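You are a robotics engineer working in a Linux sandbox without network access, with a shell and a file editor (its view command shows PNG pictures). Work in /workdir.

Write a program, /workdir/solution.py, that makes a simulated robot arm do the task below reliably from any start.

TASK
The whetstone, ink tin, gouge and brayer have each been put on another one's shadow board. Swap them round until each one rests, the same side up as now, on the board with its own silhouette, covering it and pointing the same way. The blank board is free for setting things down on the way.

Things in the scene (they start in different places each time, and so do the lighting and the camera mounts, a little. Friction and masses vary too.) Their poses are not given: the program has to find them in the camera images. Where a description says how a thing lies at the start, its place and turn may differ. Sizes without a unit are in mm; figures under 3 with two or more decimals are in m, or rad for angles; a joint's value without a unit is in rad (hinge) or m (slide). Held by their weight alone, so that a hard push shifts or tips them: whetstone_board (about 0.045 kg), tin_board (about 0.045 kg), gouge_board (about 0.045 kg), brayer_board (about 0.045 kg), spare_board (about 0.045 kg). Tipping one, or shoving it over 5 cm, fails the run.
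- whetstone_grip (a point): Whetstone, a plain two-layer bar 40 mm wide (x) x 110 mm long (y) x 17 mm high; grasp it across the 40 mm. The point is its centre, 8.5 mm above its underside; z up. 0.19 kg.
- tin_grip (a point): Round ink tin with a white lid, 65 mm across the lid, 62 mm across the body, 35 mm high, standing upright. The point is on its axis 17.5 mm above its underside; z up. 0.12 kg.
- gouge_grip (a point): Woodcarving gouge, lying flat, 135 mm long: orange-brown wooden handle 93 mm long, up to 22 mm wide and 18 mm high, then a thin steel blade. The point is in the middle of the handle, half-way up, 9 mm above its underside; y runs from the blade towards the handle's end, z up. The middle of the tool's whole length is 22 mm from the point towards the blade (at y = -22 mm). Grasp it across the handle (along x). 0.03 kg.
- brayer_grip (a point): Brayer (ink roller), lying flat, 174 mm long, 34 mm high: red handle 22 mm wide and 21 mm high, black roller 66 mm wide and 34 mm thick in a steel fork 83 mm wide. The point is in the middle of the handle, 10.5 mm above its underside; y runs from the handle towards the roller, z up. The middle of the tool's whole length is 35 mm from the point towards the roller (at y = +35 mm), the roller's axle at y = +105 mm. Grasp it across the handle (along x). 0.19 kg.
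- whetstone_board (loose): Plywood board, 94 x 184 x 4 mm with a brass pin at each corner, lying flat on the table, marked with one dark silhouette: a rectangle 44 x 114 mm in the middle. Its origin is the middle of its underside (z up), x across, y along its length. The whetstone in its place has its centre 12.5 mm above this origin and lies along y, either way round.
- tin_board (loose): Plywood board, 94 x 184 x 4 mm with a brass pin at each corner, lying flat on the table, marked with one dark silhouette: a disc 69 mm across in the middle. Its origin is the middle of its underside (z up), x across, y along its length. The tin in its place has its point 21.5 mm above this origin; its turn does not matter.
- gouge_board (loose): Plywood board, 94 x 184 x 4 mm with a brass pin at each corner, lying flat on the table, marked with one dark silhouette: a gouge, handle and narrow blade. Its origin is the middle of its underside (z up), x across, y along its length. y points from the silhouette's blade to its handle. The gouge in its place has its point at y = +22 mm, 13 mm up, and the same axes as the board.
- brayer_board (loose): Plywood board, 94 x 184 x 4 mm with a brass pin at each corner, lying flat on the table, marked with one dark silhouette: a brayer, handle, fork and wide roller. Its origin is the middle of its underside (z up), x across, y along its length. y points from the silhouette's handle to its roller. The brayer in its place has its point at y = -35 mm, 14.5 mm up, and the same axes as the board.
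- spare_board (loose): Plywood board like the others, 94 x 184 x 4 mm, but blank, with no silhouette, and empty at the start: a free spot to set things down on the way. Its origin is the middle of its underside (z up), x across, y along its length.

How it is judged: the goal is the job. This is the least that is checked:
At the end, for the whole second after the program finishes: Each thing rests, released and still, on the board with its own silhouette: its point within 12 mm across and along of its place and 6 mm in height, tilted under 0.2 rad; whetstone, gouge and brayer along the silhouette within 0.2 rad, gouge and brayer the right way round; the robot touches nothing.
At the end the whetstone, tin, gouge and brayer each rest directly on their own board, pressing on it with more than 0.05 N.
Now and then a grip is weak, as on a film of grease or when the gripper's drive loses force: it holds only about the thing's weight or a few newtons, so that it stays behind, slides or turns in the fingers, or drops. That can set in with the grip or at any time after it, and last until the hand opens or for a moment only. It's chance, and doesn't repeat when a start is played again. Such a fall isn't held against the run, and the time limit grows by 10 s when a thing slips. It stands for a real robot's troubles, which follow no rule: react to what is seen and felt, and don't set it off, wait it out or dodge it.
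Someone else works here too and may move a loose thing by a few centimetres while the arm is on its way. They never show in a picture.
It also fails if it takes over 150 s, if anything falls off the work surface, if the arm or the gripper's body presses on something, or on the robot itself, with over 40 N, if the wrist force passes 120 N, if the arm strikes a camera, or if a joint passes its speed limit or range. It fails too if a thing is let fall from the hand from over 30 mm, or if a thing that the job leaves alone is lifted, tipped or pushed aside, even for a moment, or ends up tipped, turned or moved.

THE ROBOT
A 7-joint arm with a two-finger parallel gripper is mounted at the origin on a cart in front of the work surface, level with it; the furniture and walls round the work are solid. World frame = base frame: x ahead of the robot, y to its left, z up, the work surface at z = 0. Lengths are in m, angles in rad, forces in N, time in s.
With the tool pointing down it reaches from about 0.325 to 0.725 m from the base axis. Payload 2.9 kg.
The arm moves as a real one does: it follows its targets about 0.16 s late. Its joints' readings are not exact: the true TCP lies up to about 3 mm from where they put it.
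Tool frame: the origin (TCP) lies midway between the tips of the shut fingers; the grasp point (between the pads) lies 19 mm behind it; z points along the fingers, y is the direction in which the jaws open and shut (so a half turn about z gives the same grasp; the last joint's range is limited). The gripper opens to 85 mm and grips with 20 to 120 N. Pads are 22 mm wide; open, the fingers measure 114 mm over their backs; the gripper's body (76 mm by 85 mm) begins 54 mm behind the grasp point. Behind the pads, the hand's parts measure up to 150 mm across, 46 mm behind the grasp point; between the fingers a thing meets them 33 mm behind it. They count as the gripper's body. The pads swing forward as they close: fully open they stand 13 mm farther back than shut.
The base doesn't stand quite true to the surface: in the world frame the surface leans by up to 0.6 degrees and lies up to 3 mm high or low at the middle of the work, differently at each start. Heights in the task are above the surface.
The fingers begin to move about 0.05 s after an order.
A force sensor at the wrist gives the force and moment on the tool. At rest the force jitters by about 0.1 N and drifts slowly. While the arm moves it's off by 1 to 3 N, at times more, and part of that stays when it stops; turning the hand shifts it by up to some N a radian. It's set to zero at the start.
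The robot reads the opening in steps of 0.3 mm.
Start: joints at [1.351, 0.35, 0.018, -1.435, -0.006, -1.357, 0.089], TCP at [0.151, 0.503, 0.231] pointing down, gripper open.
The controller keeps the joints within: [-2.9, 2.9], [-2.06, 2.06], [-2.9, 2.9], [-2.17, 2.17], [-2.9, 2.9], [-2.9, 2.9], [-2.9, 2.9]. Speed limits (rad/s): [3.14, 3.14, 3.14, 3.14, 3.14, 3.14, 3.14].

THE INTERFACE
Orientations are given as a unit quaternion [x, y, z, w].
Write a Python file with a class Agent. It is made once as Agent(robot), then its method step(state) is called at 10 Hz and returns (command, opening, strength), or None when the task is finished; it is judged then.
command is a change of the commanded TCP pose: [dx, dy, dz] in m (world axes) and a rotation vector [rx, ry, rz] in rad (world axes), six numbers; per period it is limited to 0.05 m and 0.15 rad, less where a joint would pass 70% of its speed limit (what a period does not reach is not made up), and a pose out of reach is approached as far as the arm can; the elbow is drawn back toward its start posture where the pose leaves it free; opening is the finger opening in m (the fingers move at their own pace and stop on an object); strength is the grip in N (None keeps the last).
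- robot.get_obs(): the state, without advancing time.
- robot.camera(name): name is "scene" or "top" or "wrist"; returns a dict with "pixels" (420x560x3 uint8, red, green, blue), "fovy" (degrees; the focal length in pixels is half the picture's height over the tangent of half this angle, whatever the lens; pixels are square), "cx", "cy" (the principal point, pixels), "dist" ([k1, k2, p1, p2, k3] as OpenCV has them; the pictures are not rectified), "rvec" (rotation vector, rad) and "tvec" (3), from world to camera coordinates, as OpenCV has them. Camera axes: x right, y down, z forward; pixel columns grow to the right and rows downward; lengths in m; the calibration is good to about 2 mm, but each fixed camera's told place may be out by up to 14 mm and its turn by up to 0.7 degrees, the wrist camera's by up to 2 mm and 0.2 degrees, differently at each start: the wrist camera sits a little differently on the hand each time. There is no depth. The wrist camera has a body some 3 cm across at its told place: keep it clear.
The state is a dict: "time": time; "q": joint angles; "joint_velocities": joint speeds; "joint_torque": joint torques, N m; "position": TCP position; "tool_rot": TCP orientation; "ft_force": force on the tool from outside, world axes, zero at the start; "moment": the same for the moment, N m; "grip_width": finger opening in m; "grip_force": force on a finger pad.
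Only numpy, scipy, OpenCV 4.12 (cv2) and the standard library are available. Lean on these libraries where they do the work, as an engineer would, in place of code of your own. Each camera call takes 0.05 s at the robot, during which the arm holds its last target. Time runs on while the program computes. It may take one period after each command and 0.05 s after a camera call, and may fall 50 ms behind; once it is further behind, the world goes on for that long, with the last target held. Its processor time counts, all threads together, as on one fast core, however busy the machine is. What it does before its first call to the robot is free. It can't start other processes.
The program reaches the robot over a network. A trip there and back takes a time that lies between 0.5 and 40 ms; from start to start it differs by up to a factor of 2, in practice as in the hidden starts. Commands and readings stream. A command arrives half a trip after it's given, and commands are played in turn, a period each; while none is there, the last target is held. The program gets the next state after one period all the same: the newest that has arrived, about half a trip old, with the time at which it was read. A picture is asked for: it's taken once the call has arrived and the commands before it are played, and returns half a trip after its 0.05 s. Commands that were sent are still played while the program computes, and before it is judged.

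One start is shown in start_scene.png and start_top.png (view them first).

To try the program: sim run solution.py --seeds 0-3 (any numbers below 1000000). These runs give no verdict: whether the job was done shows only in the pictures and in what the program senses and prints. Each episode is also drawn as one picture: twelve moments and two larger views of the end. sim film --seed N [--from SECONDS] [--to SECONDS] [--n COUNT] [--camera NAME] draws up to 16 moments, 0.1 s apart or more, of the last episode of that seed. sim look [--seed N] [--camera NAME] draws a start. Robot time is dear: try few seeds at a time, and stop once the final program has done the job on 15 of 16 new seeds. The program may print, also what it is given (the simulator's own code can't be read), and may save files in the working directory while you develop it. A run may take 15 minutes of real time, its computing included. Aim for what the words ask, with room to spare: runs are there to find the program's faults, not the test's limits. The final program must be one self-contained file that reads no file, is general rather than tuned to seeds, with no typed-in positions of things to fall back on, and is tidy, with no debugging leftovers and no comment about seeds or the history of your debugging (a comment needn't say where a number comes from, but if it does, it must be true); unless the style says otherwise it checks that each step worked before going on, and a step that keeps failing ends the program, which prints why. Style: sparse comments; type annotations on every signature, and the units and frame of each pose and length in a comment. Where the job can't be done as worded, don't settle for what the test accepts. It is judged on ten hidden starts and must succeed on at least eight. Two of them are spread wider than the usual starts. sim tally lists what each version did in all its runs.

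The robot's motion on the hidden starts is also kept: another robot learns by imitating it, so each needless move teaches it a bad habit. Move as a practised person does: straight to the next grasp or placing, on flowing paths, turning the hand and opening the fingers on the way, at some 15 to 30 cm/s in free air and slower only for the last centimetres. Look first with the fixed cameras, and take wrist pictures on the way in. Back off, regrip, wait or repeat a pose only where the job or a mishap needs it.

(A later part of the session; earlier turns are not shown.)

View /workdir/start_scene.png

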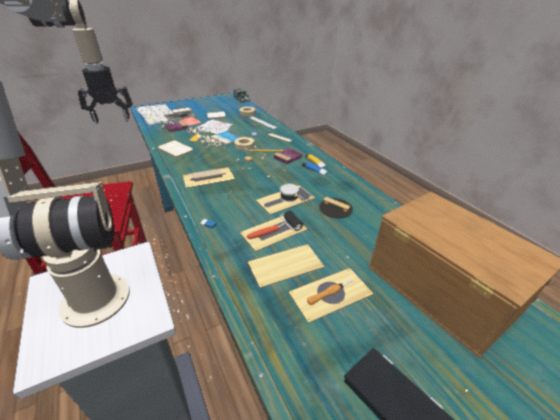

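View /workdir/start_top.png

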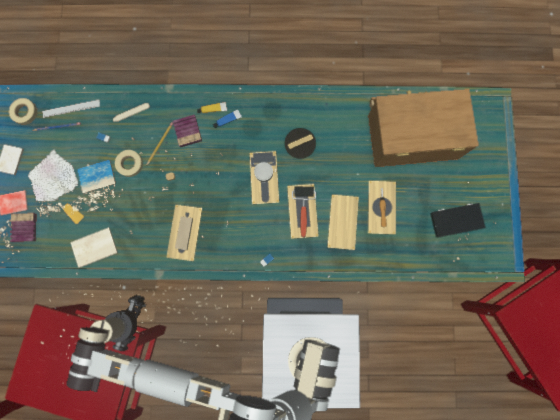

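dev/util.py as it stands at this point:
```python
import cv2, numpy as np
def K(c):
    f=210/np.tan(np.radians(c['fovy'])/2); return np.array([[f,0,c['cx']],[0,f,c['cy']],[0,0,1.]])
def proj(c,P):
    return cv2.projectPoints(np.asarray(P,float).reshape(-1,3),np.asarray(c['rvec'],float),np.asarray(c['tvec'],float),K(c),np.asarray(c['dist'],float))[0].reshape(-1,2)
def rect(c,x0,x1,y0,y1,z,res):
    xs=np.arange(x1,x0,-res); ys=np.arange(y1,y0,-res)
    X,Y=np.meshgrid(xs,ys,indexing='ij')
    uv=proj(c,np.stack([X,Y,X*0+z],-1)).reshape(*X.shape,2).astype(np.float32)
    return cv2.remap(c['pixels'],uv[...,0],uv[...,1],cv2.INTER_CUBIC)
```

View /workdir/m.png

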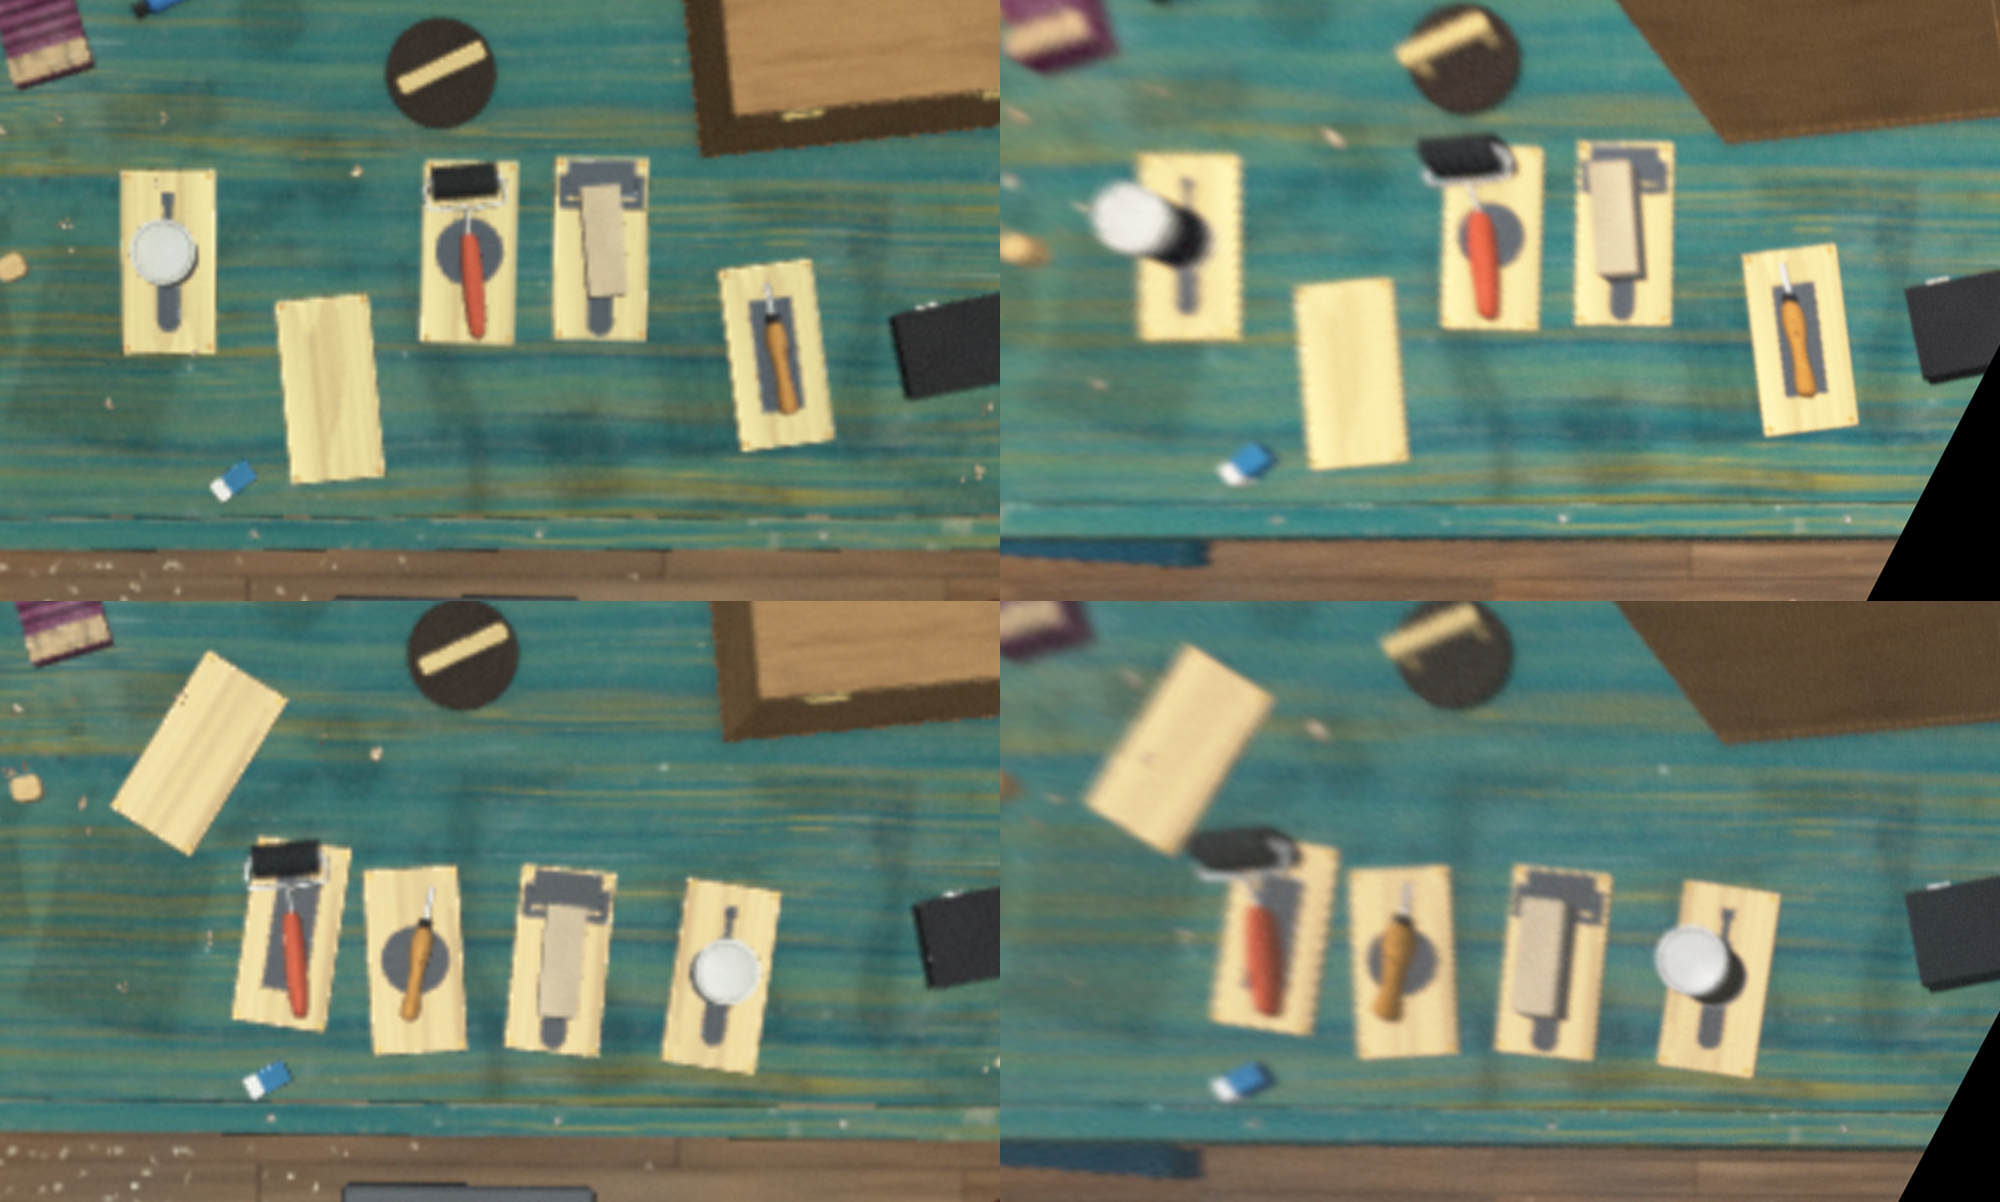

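```bash
cd /workdir; cat > dev/probe1.py <<'E'
import numpy as np, pickle, time
from scipy.spatial.transform import Rotation as R
def down(yaw): return R.from_euler('z',yaw)*R.from_euler('x',np.pi)
class Agent:
    def __init__(s, robot):
        s.r=robot; s.g=None; s.log=[]; s.pics=[]; s.open=0.085; s.f=40
    def snap(s,tag,n='wrist'):
        t0=s.r.get_obs()['time']
        c=s.r.camera(n); o=s.r.get_obs(); s.pics.append((tag,n,c,t0,o))
    def go(s,p,yaw,T,snap=None):
        p0=s.p.copy(); r0=s.R; dr=(down(yaw)*r0.inv()).as_rotvec(); n=int(round(T*10))
        for i in range(1,n+1):
            u=i/n; u=u*u*(3-2*u)
            q=p0+(np.array(p)-p0)*u; r=R.from_rotvec(dr*u)*r0
            c=np.r_[q-s.p,(r*s.R.inv()).as_rotvec()]; s.p=q; s.R=r
            yield c
            if snap and i%4==0: s.snap(snap)
    def wait(s,n):
        for i in range(n): yield np.zeros(6)
    def run(s):
        s.p=s.st['position'].copy(); s.R=R.from_quat(s.st['tool_rot'])
        s.snap('start','top'); s.snap('start','scene')
        yield from s.go([0.62,0.3,0.15],-0.55,2.4,'mv')
        yield from s.wait(4); s.snap('spare')
        for n,x,y,yaw in [('brayer',.445,.2,0.05),('gouge',.435,.08,-.2),('stone',.44,-.065,-.05),('tin',.43,-.23,0)]:
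            yield from s.go([x,y,0.16],yaw,1.2,'mv')
            yield from s.wait(4); s.snap(n+'16')
            yield from s.go([x,y,0.10],yaw,0.5)
            yield from s.wait(4); s.snap(n+'10')
            yield from s.go([x,y,0.055],yaw,0.5)
            yield from s.wait(4); s.snap(n+'05')
        s.snap('x','top'); s.snap('x','scene')
        s.open=0.0
        yield from s.wait(12); s.snap('shut')
        s.open=0.04
        yield from s.wait(8); s.snap('40')
        pickle.dump((s.log,s.pics),open('/workdir/data/p1.pkl','wb'))
    def step(s, st):
        s.st=st
        if s.g is None: s.g=s.run()
        c=next(s.g,None)
        if c is None: return None
        s.log.append((st,s.p.copy(),s.R.as_quat(),s.open))
        return c,s.open,s.f
E
sim run dev/probe1.py --seeds 0; python3 -c "
import pickle,cv2,numpy as np
log,pics=pickle.load(open('data/p1.pkl','rb'))
im=[p[2]['pixels'][...,::-1] for p in pics if p[0][-2:] in('16','10','05')]
cv2.imwrite('m.png',np.vstack([np.hstack(im[i:i+3]) for i in range(0,12,3)]))
np.set_printoptions(precision=4,suppress=True,linewidth=200)
for st,p,q,o in log[:75]+log[-22:]: print('%.3f'%st['time'],p,st['position']-p,st['ft_force'].round(2),round(st['grip_width'],4),st['q'].round(2))
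"
```

View /workdir/m.png

```text
seed 0: ran (21.63 s)
  peaks (forces smoothed over 0.04 s; joint_speed as a share of its limit): {'wrist_N': 1.96, 'joint_speed': 0.28}
seed 0 drawn, picture: /workdir/pics/film_3_0.png
1 run
0.000 [0.1514 0.5001 0.2255] [-0.0024  0.001   0.0004] [0. 0. 0.] 0.0855 [ 1.35  0.35  0.02 -1.44 -0.01 -1.36  0.09]
0.208 [0.1583 0.4972 0.2243] [-0.009   0.0039  0.0016] [-0.02  0.    0.34] 0.0849 [ 1.35  0.35  0.02 -1.44 -0.01 -1.36  0.09]
0.308 [0.1693 0.4925 0.2226] [-0.0195  0.0084  0.0035] [-0.25 -0.1   0.48] 0.0849 [ 1.35  0.35  0.02 -1.44 -0.01 -1.36  0.09]
0.408 [0.1839 0.4863 0.2202] [-0.0309  0.0137  0.0061] [-2.09  0.27  0.71] 0.0849 [ 1.35  0.35  0.01 -1.44 -0.01 -1.35  0.1 ]
0.508 [0.2019 0.4786 0.2173] [-0.0366  0.0181  0.0094] [-0.44  0.32  0.44] 0.0849 [ 1.34  0.35  0.   -1.44 -0.   -1.35  0.11]
0.658 [0.2226 0.4697 0.214 ] [-0.0387  0.0203  0.0122] [-0.17  0.43  0.62] 0.0849 [ 1.31  0.35 -0.02 -1.44  0.   -1.34  0.14]
0.758 [0.2459 0.4598 0.2102] [-0.0498  0.0247  0.0149] [-2.54 -0.22  1.05] 0.0849 [ 1.3   0.35 -0.03 -1.45  0.01 -1.34  0.16]
0.858 [0.2712 0.449  0.2062] [-0.0561  0.0275  0.0179] [ 0.44 -1.02  0.98] 0.0849 [ 1.27  0.36 -0.05 -1.45  0.02 -1.33  0.19]
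0.958 [0.2981 0.4375 0.2018] [-0.0614  0.0293  0.0183] [-0.81 -0.37  0.51] 0.0849 [ 1.24  0.37 -0.08 -1.45  0.03 -1.32  0.22]
1.108 [0.3262 0.4255 0.1973] [-0.0566  0.0238  0.0156] [0.33 0.09 0.19] 0.0849 [ 1.19  0.38 -0.1  -1.45  0.04 -1.31  0.27]
1.208 [0.3552 0.4131 0.1926] [-0.0651  0.0273  0.0161] [0.92 0.74 0.31] 0.0849 [ 1.16  0.4  -0.12 -1.44  0.05 -1.31  0.3 ]
1.308 [0.3845 0.4006 0.1879] [-0.0732  0.0322  0.0166] [-2.7   1.61  0.11] 0.0849 [ 1.13  0.42 -0.14 -1.42  0.06 -1.31  0.34]
1.408 [0.4139 0.388  0.1832] [-0.0738  0.0323  0.0169] [0.15 0.69 0.09] 0.0849 [ 1.09  0.44 -0.16 -1.4   0.07 -1.3   0.39]
1.558 [0.4429 0.3757 0.1785] [-0.0621  0.0253  0.0157] [ 0.74 -0.55  0.92] 0.0849 [ 1.02  0.48 -0.18 -1.37  0.08 -1.3   0.45]
1.658 [0.471  0.3636 0.174 ] [-0.0674  0.029   0.0165] [ 0.49 -0.31  1.  ] 0.0849 [ 0.98  0.51 -0.19 -1.34  0.09 -1.3   0.49]
1.758 [0.4979 0.3522 0.1697] [-0.0704  0.0332  0.0164] [-0.76  1.48 -0.23] 0.0849 [ 0.94  0.54 -0.2  -1.3   0.1  -1.31  0.55]
1.858 [0.5232 0.3414 0.1656] [-0.0669  0.0308  0.0161] [ 1.39 -1.24  0.36] 0.0849 [ 0.89  0.58 -0.21 -1.26  0.11 -1.32  0.6 ]
2.017 [0.5464 0.3314 0.1619] [-0.0505  0.0194  0.0141] [ 1.43 -2.3   0.78] 0.0849 [ 0.82  0.63 -0.22 -1.19  0.12 -1.33  0.68]
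2.117 [0.5672 0.3226 0.1585] [-0.0532  0.0224  0.0144] [-0.19 -0.68  1.11] 0.0849 [ 0.79  0.66 -0.22 -1.15  0.13 -1.34  0.73]
2.217 [0.5851 0.3149 0.1556] [-0.0506  0.0231  0.0139] [-0.96 -0.27  0.7 ] 0.0849 [ 0.75  0.69 -0.22 -1.1   0.13 -1.36  0.78]
2.317 [0.5998 0.3086 0.1533] [-0.0424  0.0173  0.013 ] [0.23 0.45 1.7 ] 0.0849 [ 0.71  0.73 -0.21 -1.05  0.13 -1.37  0.83]
2.467 [0.6107 0.304  0.1515] [-0.0264  0.0064  0.0106] [ 0.9  -1.63  0.77] 0.0849 [ 0.66  0.77 -0.2  -0.99  0.13 -1.39  0.9 ]
2.567 [0.6176 0.301  0.1504] [-0.0224  0.0077  0.0095] [ 0.58 -0.66  0.8 ] 0.0849 [ 0.64  0.79 -0.19 -0.95  0.13 -1.4   0.94]
2.667 [0.62 0.3  0.15] [-0.0147  0.0062  0.0077] [ 0.46 -0.32  0.27] 0.0849 [ 0.62  0.81 -0.18 -0.92  0.13 -1.42  0.97]
2.767 [0.62 0.3  0.15] [-0.006   0.0022  0.0064] [ 1.11  0.28 -0.11] 0.0849 [ 0.6   0.83 -0.17 -0.89  0.12 -1.43  1.  ]
2.917 [0.62 0.3  0.15] [ 0.002  -0.0036  0.0057] [ 1.38 -1.73  0.45] 0.0849 [ 0.58  0.84 -0.16 -0.87  0.11 -1.43  1.02]
3.017 [0.62 0.3  0.15] [ 0.0016 -0.0001  0.0055] [ 0.19 -1.06  0.84] 0.0849 [ 0.58  0.84 -0.14 -0.87  0.1  -1.44  1.02]
3.117 [0.62 0.3  0.15] [0.0006 0.0031 0.0047] [ 0.75 -0.58  0.1 ] 0.0849 [ 0.58  0.84 -0.13 -0.87  0.09 -1.44  1.03]
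3.217 [0.6166 0.298  0.1502] [0.003  0.0084 0.0038] [ 0.11 -0.94  0.81] 0.0849 [ 0.58  0.84 -0.12 -0.87  0.08 -1.44  1.03]
3.367 [0.607  0.2926 0.1507] [0.0136 0.0119 0.0023] [-0.06 -1.04  0.79] 0.0849 [ 0.57  0.84 -0.11 -0.87  0.07 -1.43  1.03]
3.467 [0.5927 0.2844 0.1516] [0.0256 0.0163 0.0013] [ 0.52 -0.09  0.44] 0.0849 [ 0.57  0.82 -0.1  -0.89  0.07 -1.43  1.03]
3.567 [0.5746 0.2741 0.1526] [0.0375 0.021  0.0015] [ 0.85 -1.03  0.45] 0.0849 [ 0.56  0.8  -0.1  -0.93  0.06 -1.41  1.  ]
3.667 [0.5542 0.2624 0.1538] [0.0471 0.0249 0.0015] [ 0.5  -0.36  0.32] 0.0849 [ 0.56  0.76 -0.1  -1.    0.06 -1.38  0.96]
3.825 [0.5325 0.25   0.155 ] [0.0491 0.0245 0.0024] [ 1.4  -0.53  0.61] 0.0849 [ 0.56  0.7  -0.09 -1.1   0.05 -1.34  0.89]
3.925 [0.5108 0.2376 0.1562] [0.0553 0.028  0.0019] [0.4  0.09 0.11] 0.0849 [ 0.57  0.65 -0.09 -1.18  0.05 -1.31  0.84]
4.025 [0.4904 0.2259 0.1574] [0.0567 0.0288 0.0025] [0.29 0.46 0.7 ] 0.0849 [ 0.57  0.59 -0.09 -1.27  0.04 -1.28  0.77]
4.125 [0.4723 0.2156 0.1584] [0.054  0.0275 0.0032] [ 0.6  -1.56  0.26] 0.0849 [ 0.57  0.54 -0.09 -1.35  0.04 -1.25  0.7 ]
4.275 [0.458  0.2074 0.1593] [0.0412 0.0214 0.0043] [ 0.9  -0.34  1.  ] 0.0849 [ 0.57  0.47 -0.09 -1.46  0.03 -1.21  0.61]
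4.375 [0.4484 0.202  0.1598] [0.0348 0.019  0.0045] [-0.22  0.42  0.63] 0.0849 [ 0.58  0.43 -0.08 -1.52  0.03 -1.2   0.56]
4.475 [0.445 0.2   0.16 ] [0.0237 0.0126 0.0053] [0.57 0.05 0.11] 0.0849 [ 0.58  0.39 -0.08 -1.57  0.03 -1.18  0.51]
4.575 [0.445 0.2   0.16 ] [0.0125 0.0063 0.0061] [ 0.09 -0.33  0.2 ] 0.0849 [ 0.58  0.36 -0.08 -1.61  0.02 -1.17  0.48]
4.725 [0.445 0.2   0.16 ] [0.0045 0.0021 0.0061] [ 0.35 -0.37  0.63] 0.0849 [ 0.58  0.34 -0.08 -1.64  0.02 -1.16  0.45]
4.825 [0.445 0.2   0.16 ] [0.0026 0.0016 0.0057] [ 0.37 -0.3   0.3 ] 0.0849 [ 0.58  0.33 -0.08 -1.64  0.02 -1.16  0.45]
4.925 [0.445 0.2   0.16 ] [0.0018 0.0018 0.0055] [ 0.47 -0.25  0.49] 0.0849 [ 0.58  0.33 -0.08 -1.65  0.02 -1.16  0.45]
5.025 [0.445  0.2    0.1538] [0.0014 0.0022 0.0117] [ 0.38 -0.26  0.34] 0.0849 [ 0.58  0.33 -0.07 -1.65  0.02 -1.16  0.45]
5.175 [0.445  0.2    0.1389] [0.0012 0.0028 0.026 ] [ 0.28 -0.75  0.61] 0.0849 [ 0.58  0.33 -0.07 -1.65  0.02 -1.15  0.45]
5.275 [0.445  0.2    0.1211] [0.0016 0.003  0.0411] [ 0.21 -0.76  1.29] 0.0849 [ 0.58  0.33 -0.07 -1.66  0.02 -1.14  0.45]
5.375 [0.445  0.2    0.1062] [0.0021 0.0027 0.046 ] [ 0.35 -0.01  1.22] 0.0849 [ 0.58  0.34 -0.07 -1.67  0.02 -1.11  0.45]
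5.475 [0.445 0.2   0.1  ] [0.0021 0.0022 0.0374] [ 0.32 -0.28  0.76] 0.0849 [ 0.57  0.35 -0.07 -1.69  0.02 -1.08  0.45]
5.575 [0.445 0.2   0.1  ] [0.0021 0.0017 0.0232] [ 0.16 -0.25  0.46] 0.0849 [ 0.57  0.37 -0.07 -1.71  0.02 -1.05  0.45]
5.675 [0.445 0.2   0.1  ] [0.0021 0.0014 0.0135] [ 0.83 -0.36  0.36] 0.0849 [ 0.57  0.38 -0.07 -1.72  0.02 -1.02  0.45]
5.775 [0.445 0.2   0.1  ] [0.0021 0.0013 0.009 ] [ 0.56 -0.41  0.57] 0.0849 [ 0.57  0.39 -0.07 -1.73  0.02 -1.01  0.45]
5.875 [0.445 0.2   0.1  ] [0.0019 0.0016 0.0071] [ 0.62 -0.28  0.65] 0.0849 [ 0.57  0.39 -0.07 -1.73  0.02 -1.01  0.45]
5.975 [0.445  0.2    0.0953] [0.0018 0.0017 0.011 ] [ 0.59 -0.34  0.7 ] 0.0849 [ 0.57  0.39 -0.07 -1.73  0.02 -1.01  0.45]
6.133 [0.445  0.2    0.0842] [0.0018 0.0018 0.0211] [ 0.35 -0.25  0.78] 0.0849 [ 0.57  0.39 -0.06 -1.73  0.02 -1.01  0.45]
6.233 [0.445  0.2    0.0708] [0.0019 0.0019 0.0308] [ 0.21 -0.59  1.19] 0.0849 [ 0.57  0.4  -0.06 -1.74  0.02 -1.    0.45]
6.333 [0.445  0.2    0.0597] [0.0018 0.0019 0.0338] [ 0.07 -0.5   1.43] 0.0849 [ 0.57  0.41 -0.06 -1.75  0.02 -0.98  0.45]
6.433 [0.445 0.2   0.055] [0.0016 0.0018 0.0272] [ 0.01 -0.33  0.42] 0.0849 [ 0.57  0.42 -0.06 -1.76  0.02 -0.95  0.45]
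6.533 [0.445 0.2   0.055] [0.0013 0.0017 0.0165] [-0.16 -0.82  0.29] 0.0849 [ 0.56  0.44 -0.06 -1.77  0.02 -0.93  0.45]
6.633 [0.445 0.2   0.055] [0.0012 0.0016 0.0096] [ 0.26 -0.2   0.23] 0.0849 [ 0.56  0.45 -0.06 -1.78  0.03 -0.91  0.45]
6.733 [0.445 0.2   0.055] [0.0014 0.0017 0.0069] [ 0.49 -0.21  0.51] 0.0849 [ 0.56  0.45 -0.06 -1.78  0.03 -0.9   0.45]
6.833 [0.445 0.2   0.055] [0.0015 0.0018 0.006 ] [ 0.25 -0.11  0.58] 0.0849 [ 0.56  0.45 -0.06 -1.78  0.03 -0.9   0.45]
6.933 [0.4448 0.1976 0.0571] [0.0017 0.0042 0.0036] [ 0.32 -0.01  0.69] 0.0849 [ 0.56  0.45 -0.06 -1.78  0.03 -0.9   0.45]
7.083 [0.4443 0.1911 0.0628] [ 0.0022  0.0106 -0.0022] [0.38 0.03 0.59] 0.0849 [ 0.56  0.45 -0.06 -1.78  0.03 -0.9   0.45]
7.183 [0.4434 0.1813 0.0714] [ 0.0029  0.0194 -0.0112] [0.4  0.37 0.62] 0.0849 [ 0.56  0.45 -0.06 -1.78  0.03 -0.9   0.45]
7.283 [0.4424 0.1689 0.0822] [ 0.0029  0.028  -0.019 ] [ 0.51  0.31 -0.1 ] 0.0849 [ 0.56  0.45 -0.06 -1.78  0.03 -0.91  0.45]
7.383 [0.4412 0.1549 0.0945] [ 0.0038  0.0332 -0.0232] [0.47 0.09 0.54] 0.0849 [ 0.55  0.43 -0.07 -1.79  0.03 -0.92  0.45]
7.533 [0.44   0.14   0.1075] [ 0.0046  0.0329 -0.0228] [0.76 0.2  0.18] 0.0849 [ 0.53  0.4  -0.08 -1.79  0.03 -0.94  0.45]
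7.633 [0.4388 0.1251 0.1205] [ 0.0045  0.0376 -0.0257] [0.05 0.46 0.07] 0.0849 [ 0.52  0.38 -0.09 -1.79  0.03 -0.96  0.45]
7.733 [0.4376 0.1111 0.1328] [ 0.0048  0.0378 -0.0259] [0.25 0.55 0.7 ] 0.0849 [ 0.51  0.35 -0.11 -1.79  0.04 -0.99  0.45]
7.833 [0.4366 0.0988 0.1436] [ 0.0038  0.0353 -0.0247] [0.71 0.19 0.84] 0.0849 [ 0.49  0.33 -0.12 -1.79  0.04 -1.02  0.45]
7.983 [0.4357 0.0889 0.1522] [ 0.0014  0.0249 -0.0191] [-0.38 -0.72  0.2 ] 0.0849 [ 0.47  0.3  -0.14 -1.79  0.04 -1.05  0.45]
8.083 [0.4352 0.0824 0.1579] [ 0.0021  0.0209 -0.0152] [0.61 0.02 0.82] 0.0849 [ 0.45  0.28 -0.14 -1.78  0.04 -1.07  0.45]
8.183 [0.435 0.08  0.16 ] [ 0.0022  0.0142 -0.008 ] [ 0.34 -0.17  0.88] 0.0849 [ 0.44  0.27 -0.15 -1.78  0.04 -1.09  0.45]
8.283 [0.435 0.08  0.16 ] [ 0.0019  0.0071 -0.0011] [ 0.85 -1.05  0.81] 0.0849 [ 0.43  0.26 -0.16 -1.77  0.04 -1.11  0.45]
17.867 [ 0.43  -0.23   0.055] [0.0014 0.0018 0.0069] [ 0.48 -0.03  0.49] 0.0849 [-0.34  0.45 -0.08 -1.78  0.05 -0.9  -0.44]
17.967 [ 0.43  -0.23   0.055] [0.0016 0.0019 0.006 ] [ 0.49 -0.14  0.78] 0.0849 [-0.34  0.45 -0.08 -1.78  0.05 -0.9  -0.44]
18.067 [ 0.43  -0.23   0.055] [0.0017 0.002  0.0057] [ 0.57 -0.02  0.91] 0.0849 [-0.34  0.45 -0.08 -1.78  0.05 -0.9  -0.44]
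18.325 [ 0.43  -0.23   0.055] [0.0017 0.0023 0.0054] [ 0.65 -0.33  0.82] 0.0793 [-0.34  0.45 -0.08 -1.78  0.05 -0.9  -0.44]
18.425 [ 0.43  -0.23   0.055] [0.0016 0.0024 0.0053] [ 0.52 -0.3   0.9 ] 0.0659 [-0.34  0.45 -0.07 -1.78  0.05 -0.9  -0.44]
18.525 [ 0.43  -0.23   0.055] [0.0015 0.0024 0.0052] [ 0.61 -0.42  0.89] 0.0511 [-0.34  0.45 -0.07 -1.78  0.05 -0.9  -0.44]
18.625 [ 0.43  -0.23   0.055] [0.0014 0.0021 0.0051] [ 0.48 -0.26  0.61] 0.0356 [-0.34  0.45 -0.07 -1.78  0.05 -0.9  -0.43]
18.725 [ 0.43  -0.23   0.055] [0.0014 0.002  0.005 ] [ 0.46 -0.26  0.77] 0.0196 [-0.34  0.45 -0.07 -1.78  0.05 -0.9  -0.43]
18.825 [ 0.43  -0.23   0.055] [0.0013 0.002  0.0049] [ 0.52 -0.27  0.71] 0.0042 [-0.34  0.45 -0.07 -1.78  0.04 -0.9  -0.43]
18.925 [ 0.43  -0.23   0.055] [0.0013 0.0019 0.0048] [ 0.66 -0.43  0.76] 0.0 [-0.34  0.45 -0.07 -1.78  0.04 -0.9  -0.43]
19.025 [ 0.43  -0.23   0.055] [0.0013 0.0019 0.0048] [ 0.6  -0.48  0.66] 0.0 [-0.35  0.45 -0.07 -1.78  0.04 -0.9  -0.43]
19.125 [ 0.43  -0.23   0.055] [0.0013 0.0019 0.0047] [ 0.63 -0.51  0.82] 0.0 [-0.35  0.45 -0.07 -1.78  0.04 -0.9  -0.43]
19.225 [ 0.43  -0.23   0.055] [0.0012 0.0019 0.0046] [ 0.65 -0.35  0.87] 0.0 [-0.35  0.45 -0.07 -1.78  0.04 -0.9  -0.43]
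19.325 [ 0.43  -0.23   0.055] [0.0012 0.0019 0.0045] [ 0.61 -0.28  0.62] 0.0 [-0.35  0.45 -0.07 -1.78  0.04 -0.9  -0.43]
19.425 [ 0.43  -0.23   0.055] [0.0011 0.0019 0.0044] [ 0.58 -0.3   0.66] 0.0 [-0.35  0.45 -0.07 -1.78  0.04 -0.9  -0.43]
19.575 [ 0.43  -0.23   0.055] [0.0011 0.0019 0.0043] [ 0.71 -0.27  0.7 ] 0.0059 [-0.35  0.45 -0.06 -1.78  0.04 -0.9  -0.43]
19.675 [ 0.43  -0.23   0.055] [0.0011 0.0019 0.0043] [ 0.55 -0.24  0.53] 0.0208 [-0.35  0.45 -0.06 -1.78  0.04 -0.9  -0.43]
19.775 [ 0.43  -0.23   0.055] [0.0013 0.0018 0.0048] [ 0.56 -0.26  0.83] 0.0356 [-0.35  0.45 -0.06 -1.78  0.04 -0.9  -0.43]
19.875 [ 0.43  -0.23   0.055] [0.0014 0.0018 0.0051] [ 0.39 -0.4   0.66] 0.0401 [-0.35  0.45 -0.06 -1.78  0.04 -0.9  -0.43]
19.975 [ 0.43  -0.23   0.055] [0.0016 0.0017 0.0054] [ 0.54 -0.41  0.73] 0.0401 [-0.35  0.45 -0.06 -1.78  0.04 -0.9  -0.43]
20.075 [ 0.43  -0.23   0.055] [0.0016 0.0017 0.0055] [ 0.7  -0.23  1.01] 0.0401 [-0.35  0.45 -0.06 -1.78  0.04 -0.9  -0.43]
20.175 [ 0.43  -0.23   0.055] [0.0014 0.0018 0.0053] [ 0.66 -0.2   0.87] 0.0401 [-0.35  0.45 -0.06 -1.78  0.04 -0.9  -0.43]
```

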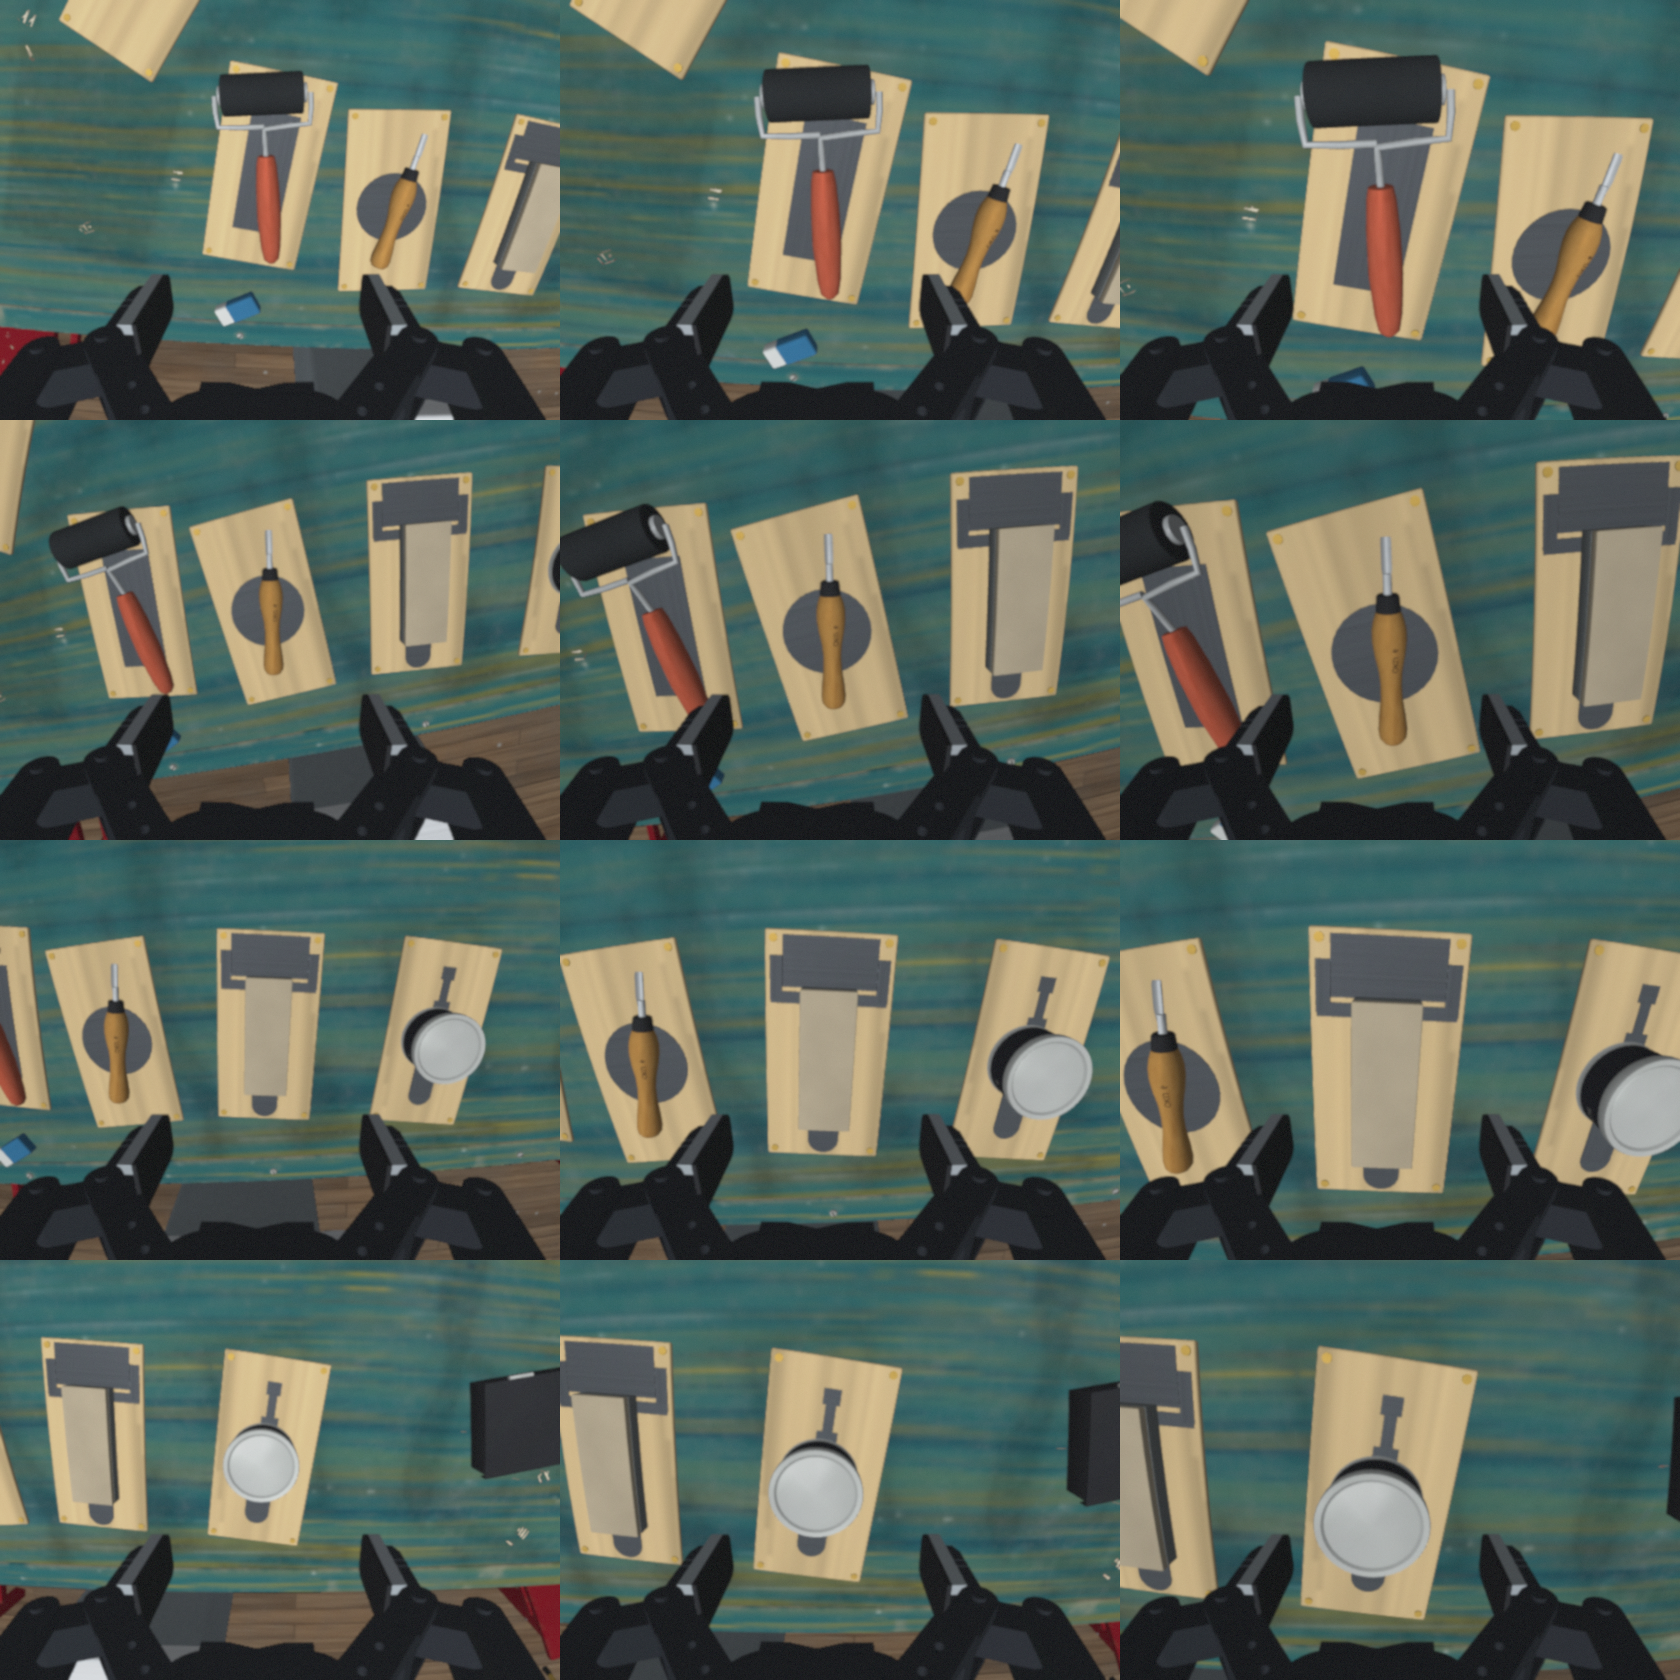

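```bash
cd /workdir; cat > dev/meas.py <<'E'
import sys;sys.path.insert(0,'dev')
from util import *
import pickle
log,pics=pickle.load(open('data/p1.pkl','rb'))
P={p[0]:p[2] for p in pics if p[1]=='wrist'}
o=[]
for tag,cx,cy,z in [('brayer05',.465,.2,.0145),('brayer05',.465,.2,.021),('gouge05',.445,.08,.013),('stone05',.445,-.065,.004),('tin05',.44,-.23,.004)]:
    im=rect(P[tag],cx-.11,cx+.11,cy-.06,cy+.06,z,.00025)[:880,:480,::-1].copy()
    for k in range(0,880,40): cv2.line(im,(0,k),(8,k),(255,255,255)); cv2.putText(im,str(k//4),(10,k+4),0,.35,(255,255,255))
    o.append(im)
cv2.imwrite('m.png',np.hstack(o[:1]+o[2:]))
im=[p[2]['pixels'][...,::-1] for p in pics if p[0] in('mv','shut','40','x','spare')]
cv2.imwrite('m2.png',np.vstack([np.hstack(im[i:i+3]) for i in (2,5,8,len(im)-4,len(im)-3)]))
E
python3 dev/meas.py
```

View /workdir/m.png

View /workdir/m2.png

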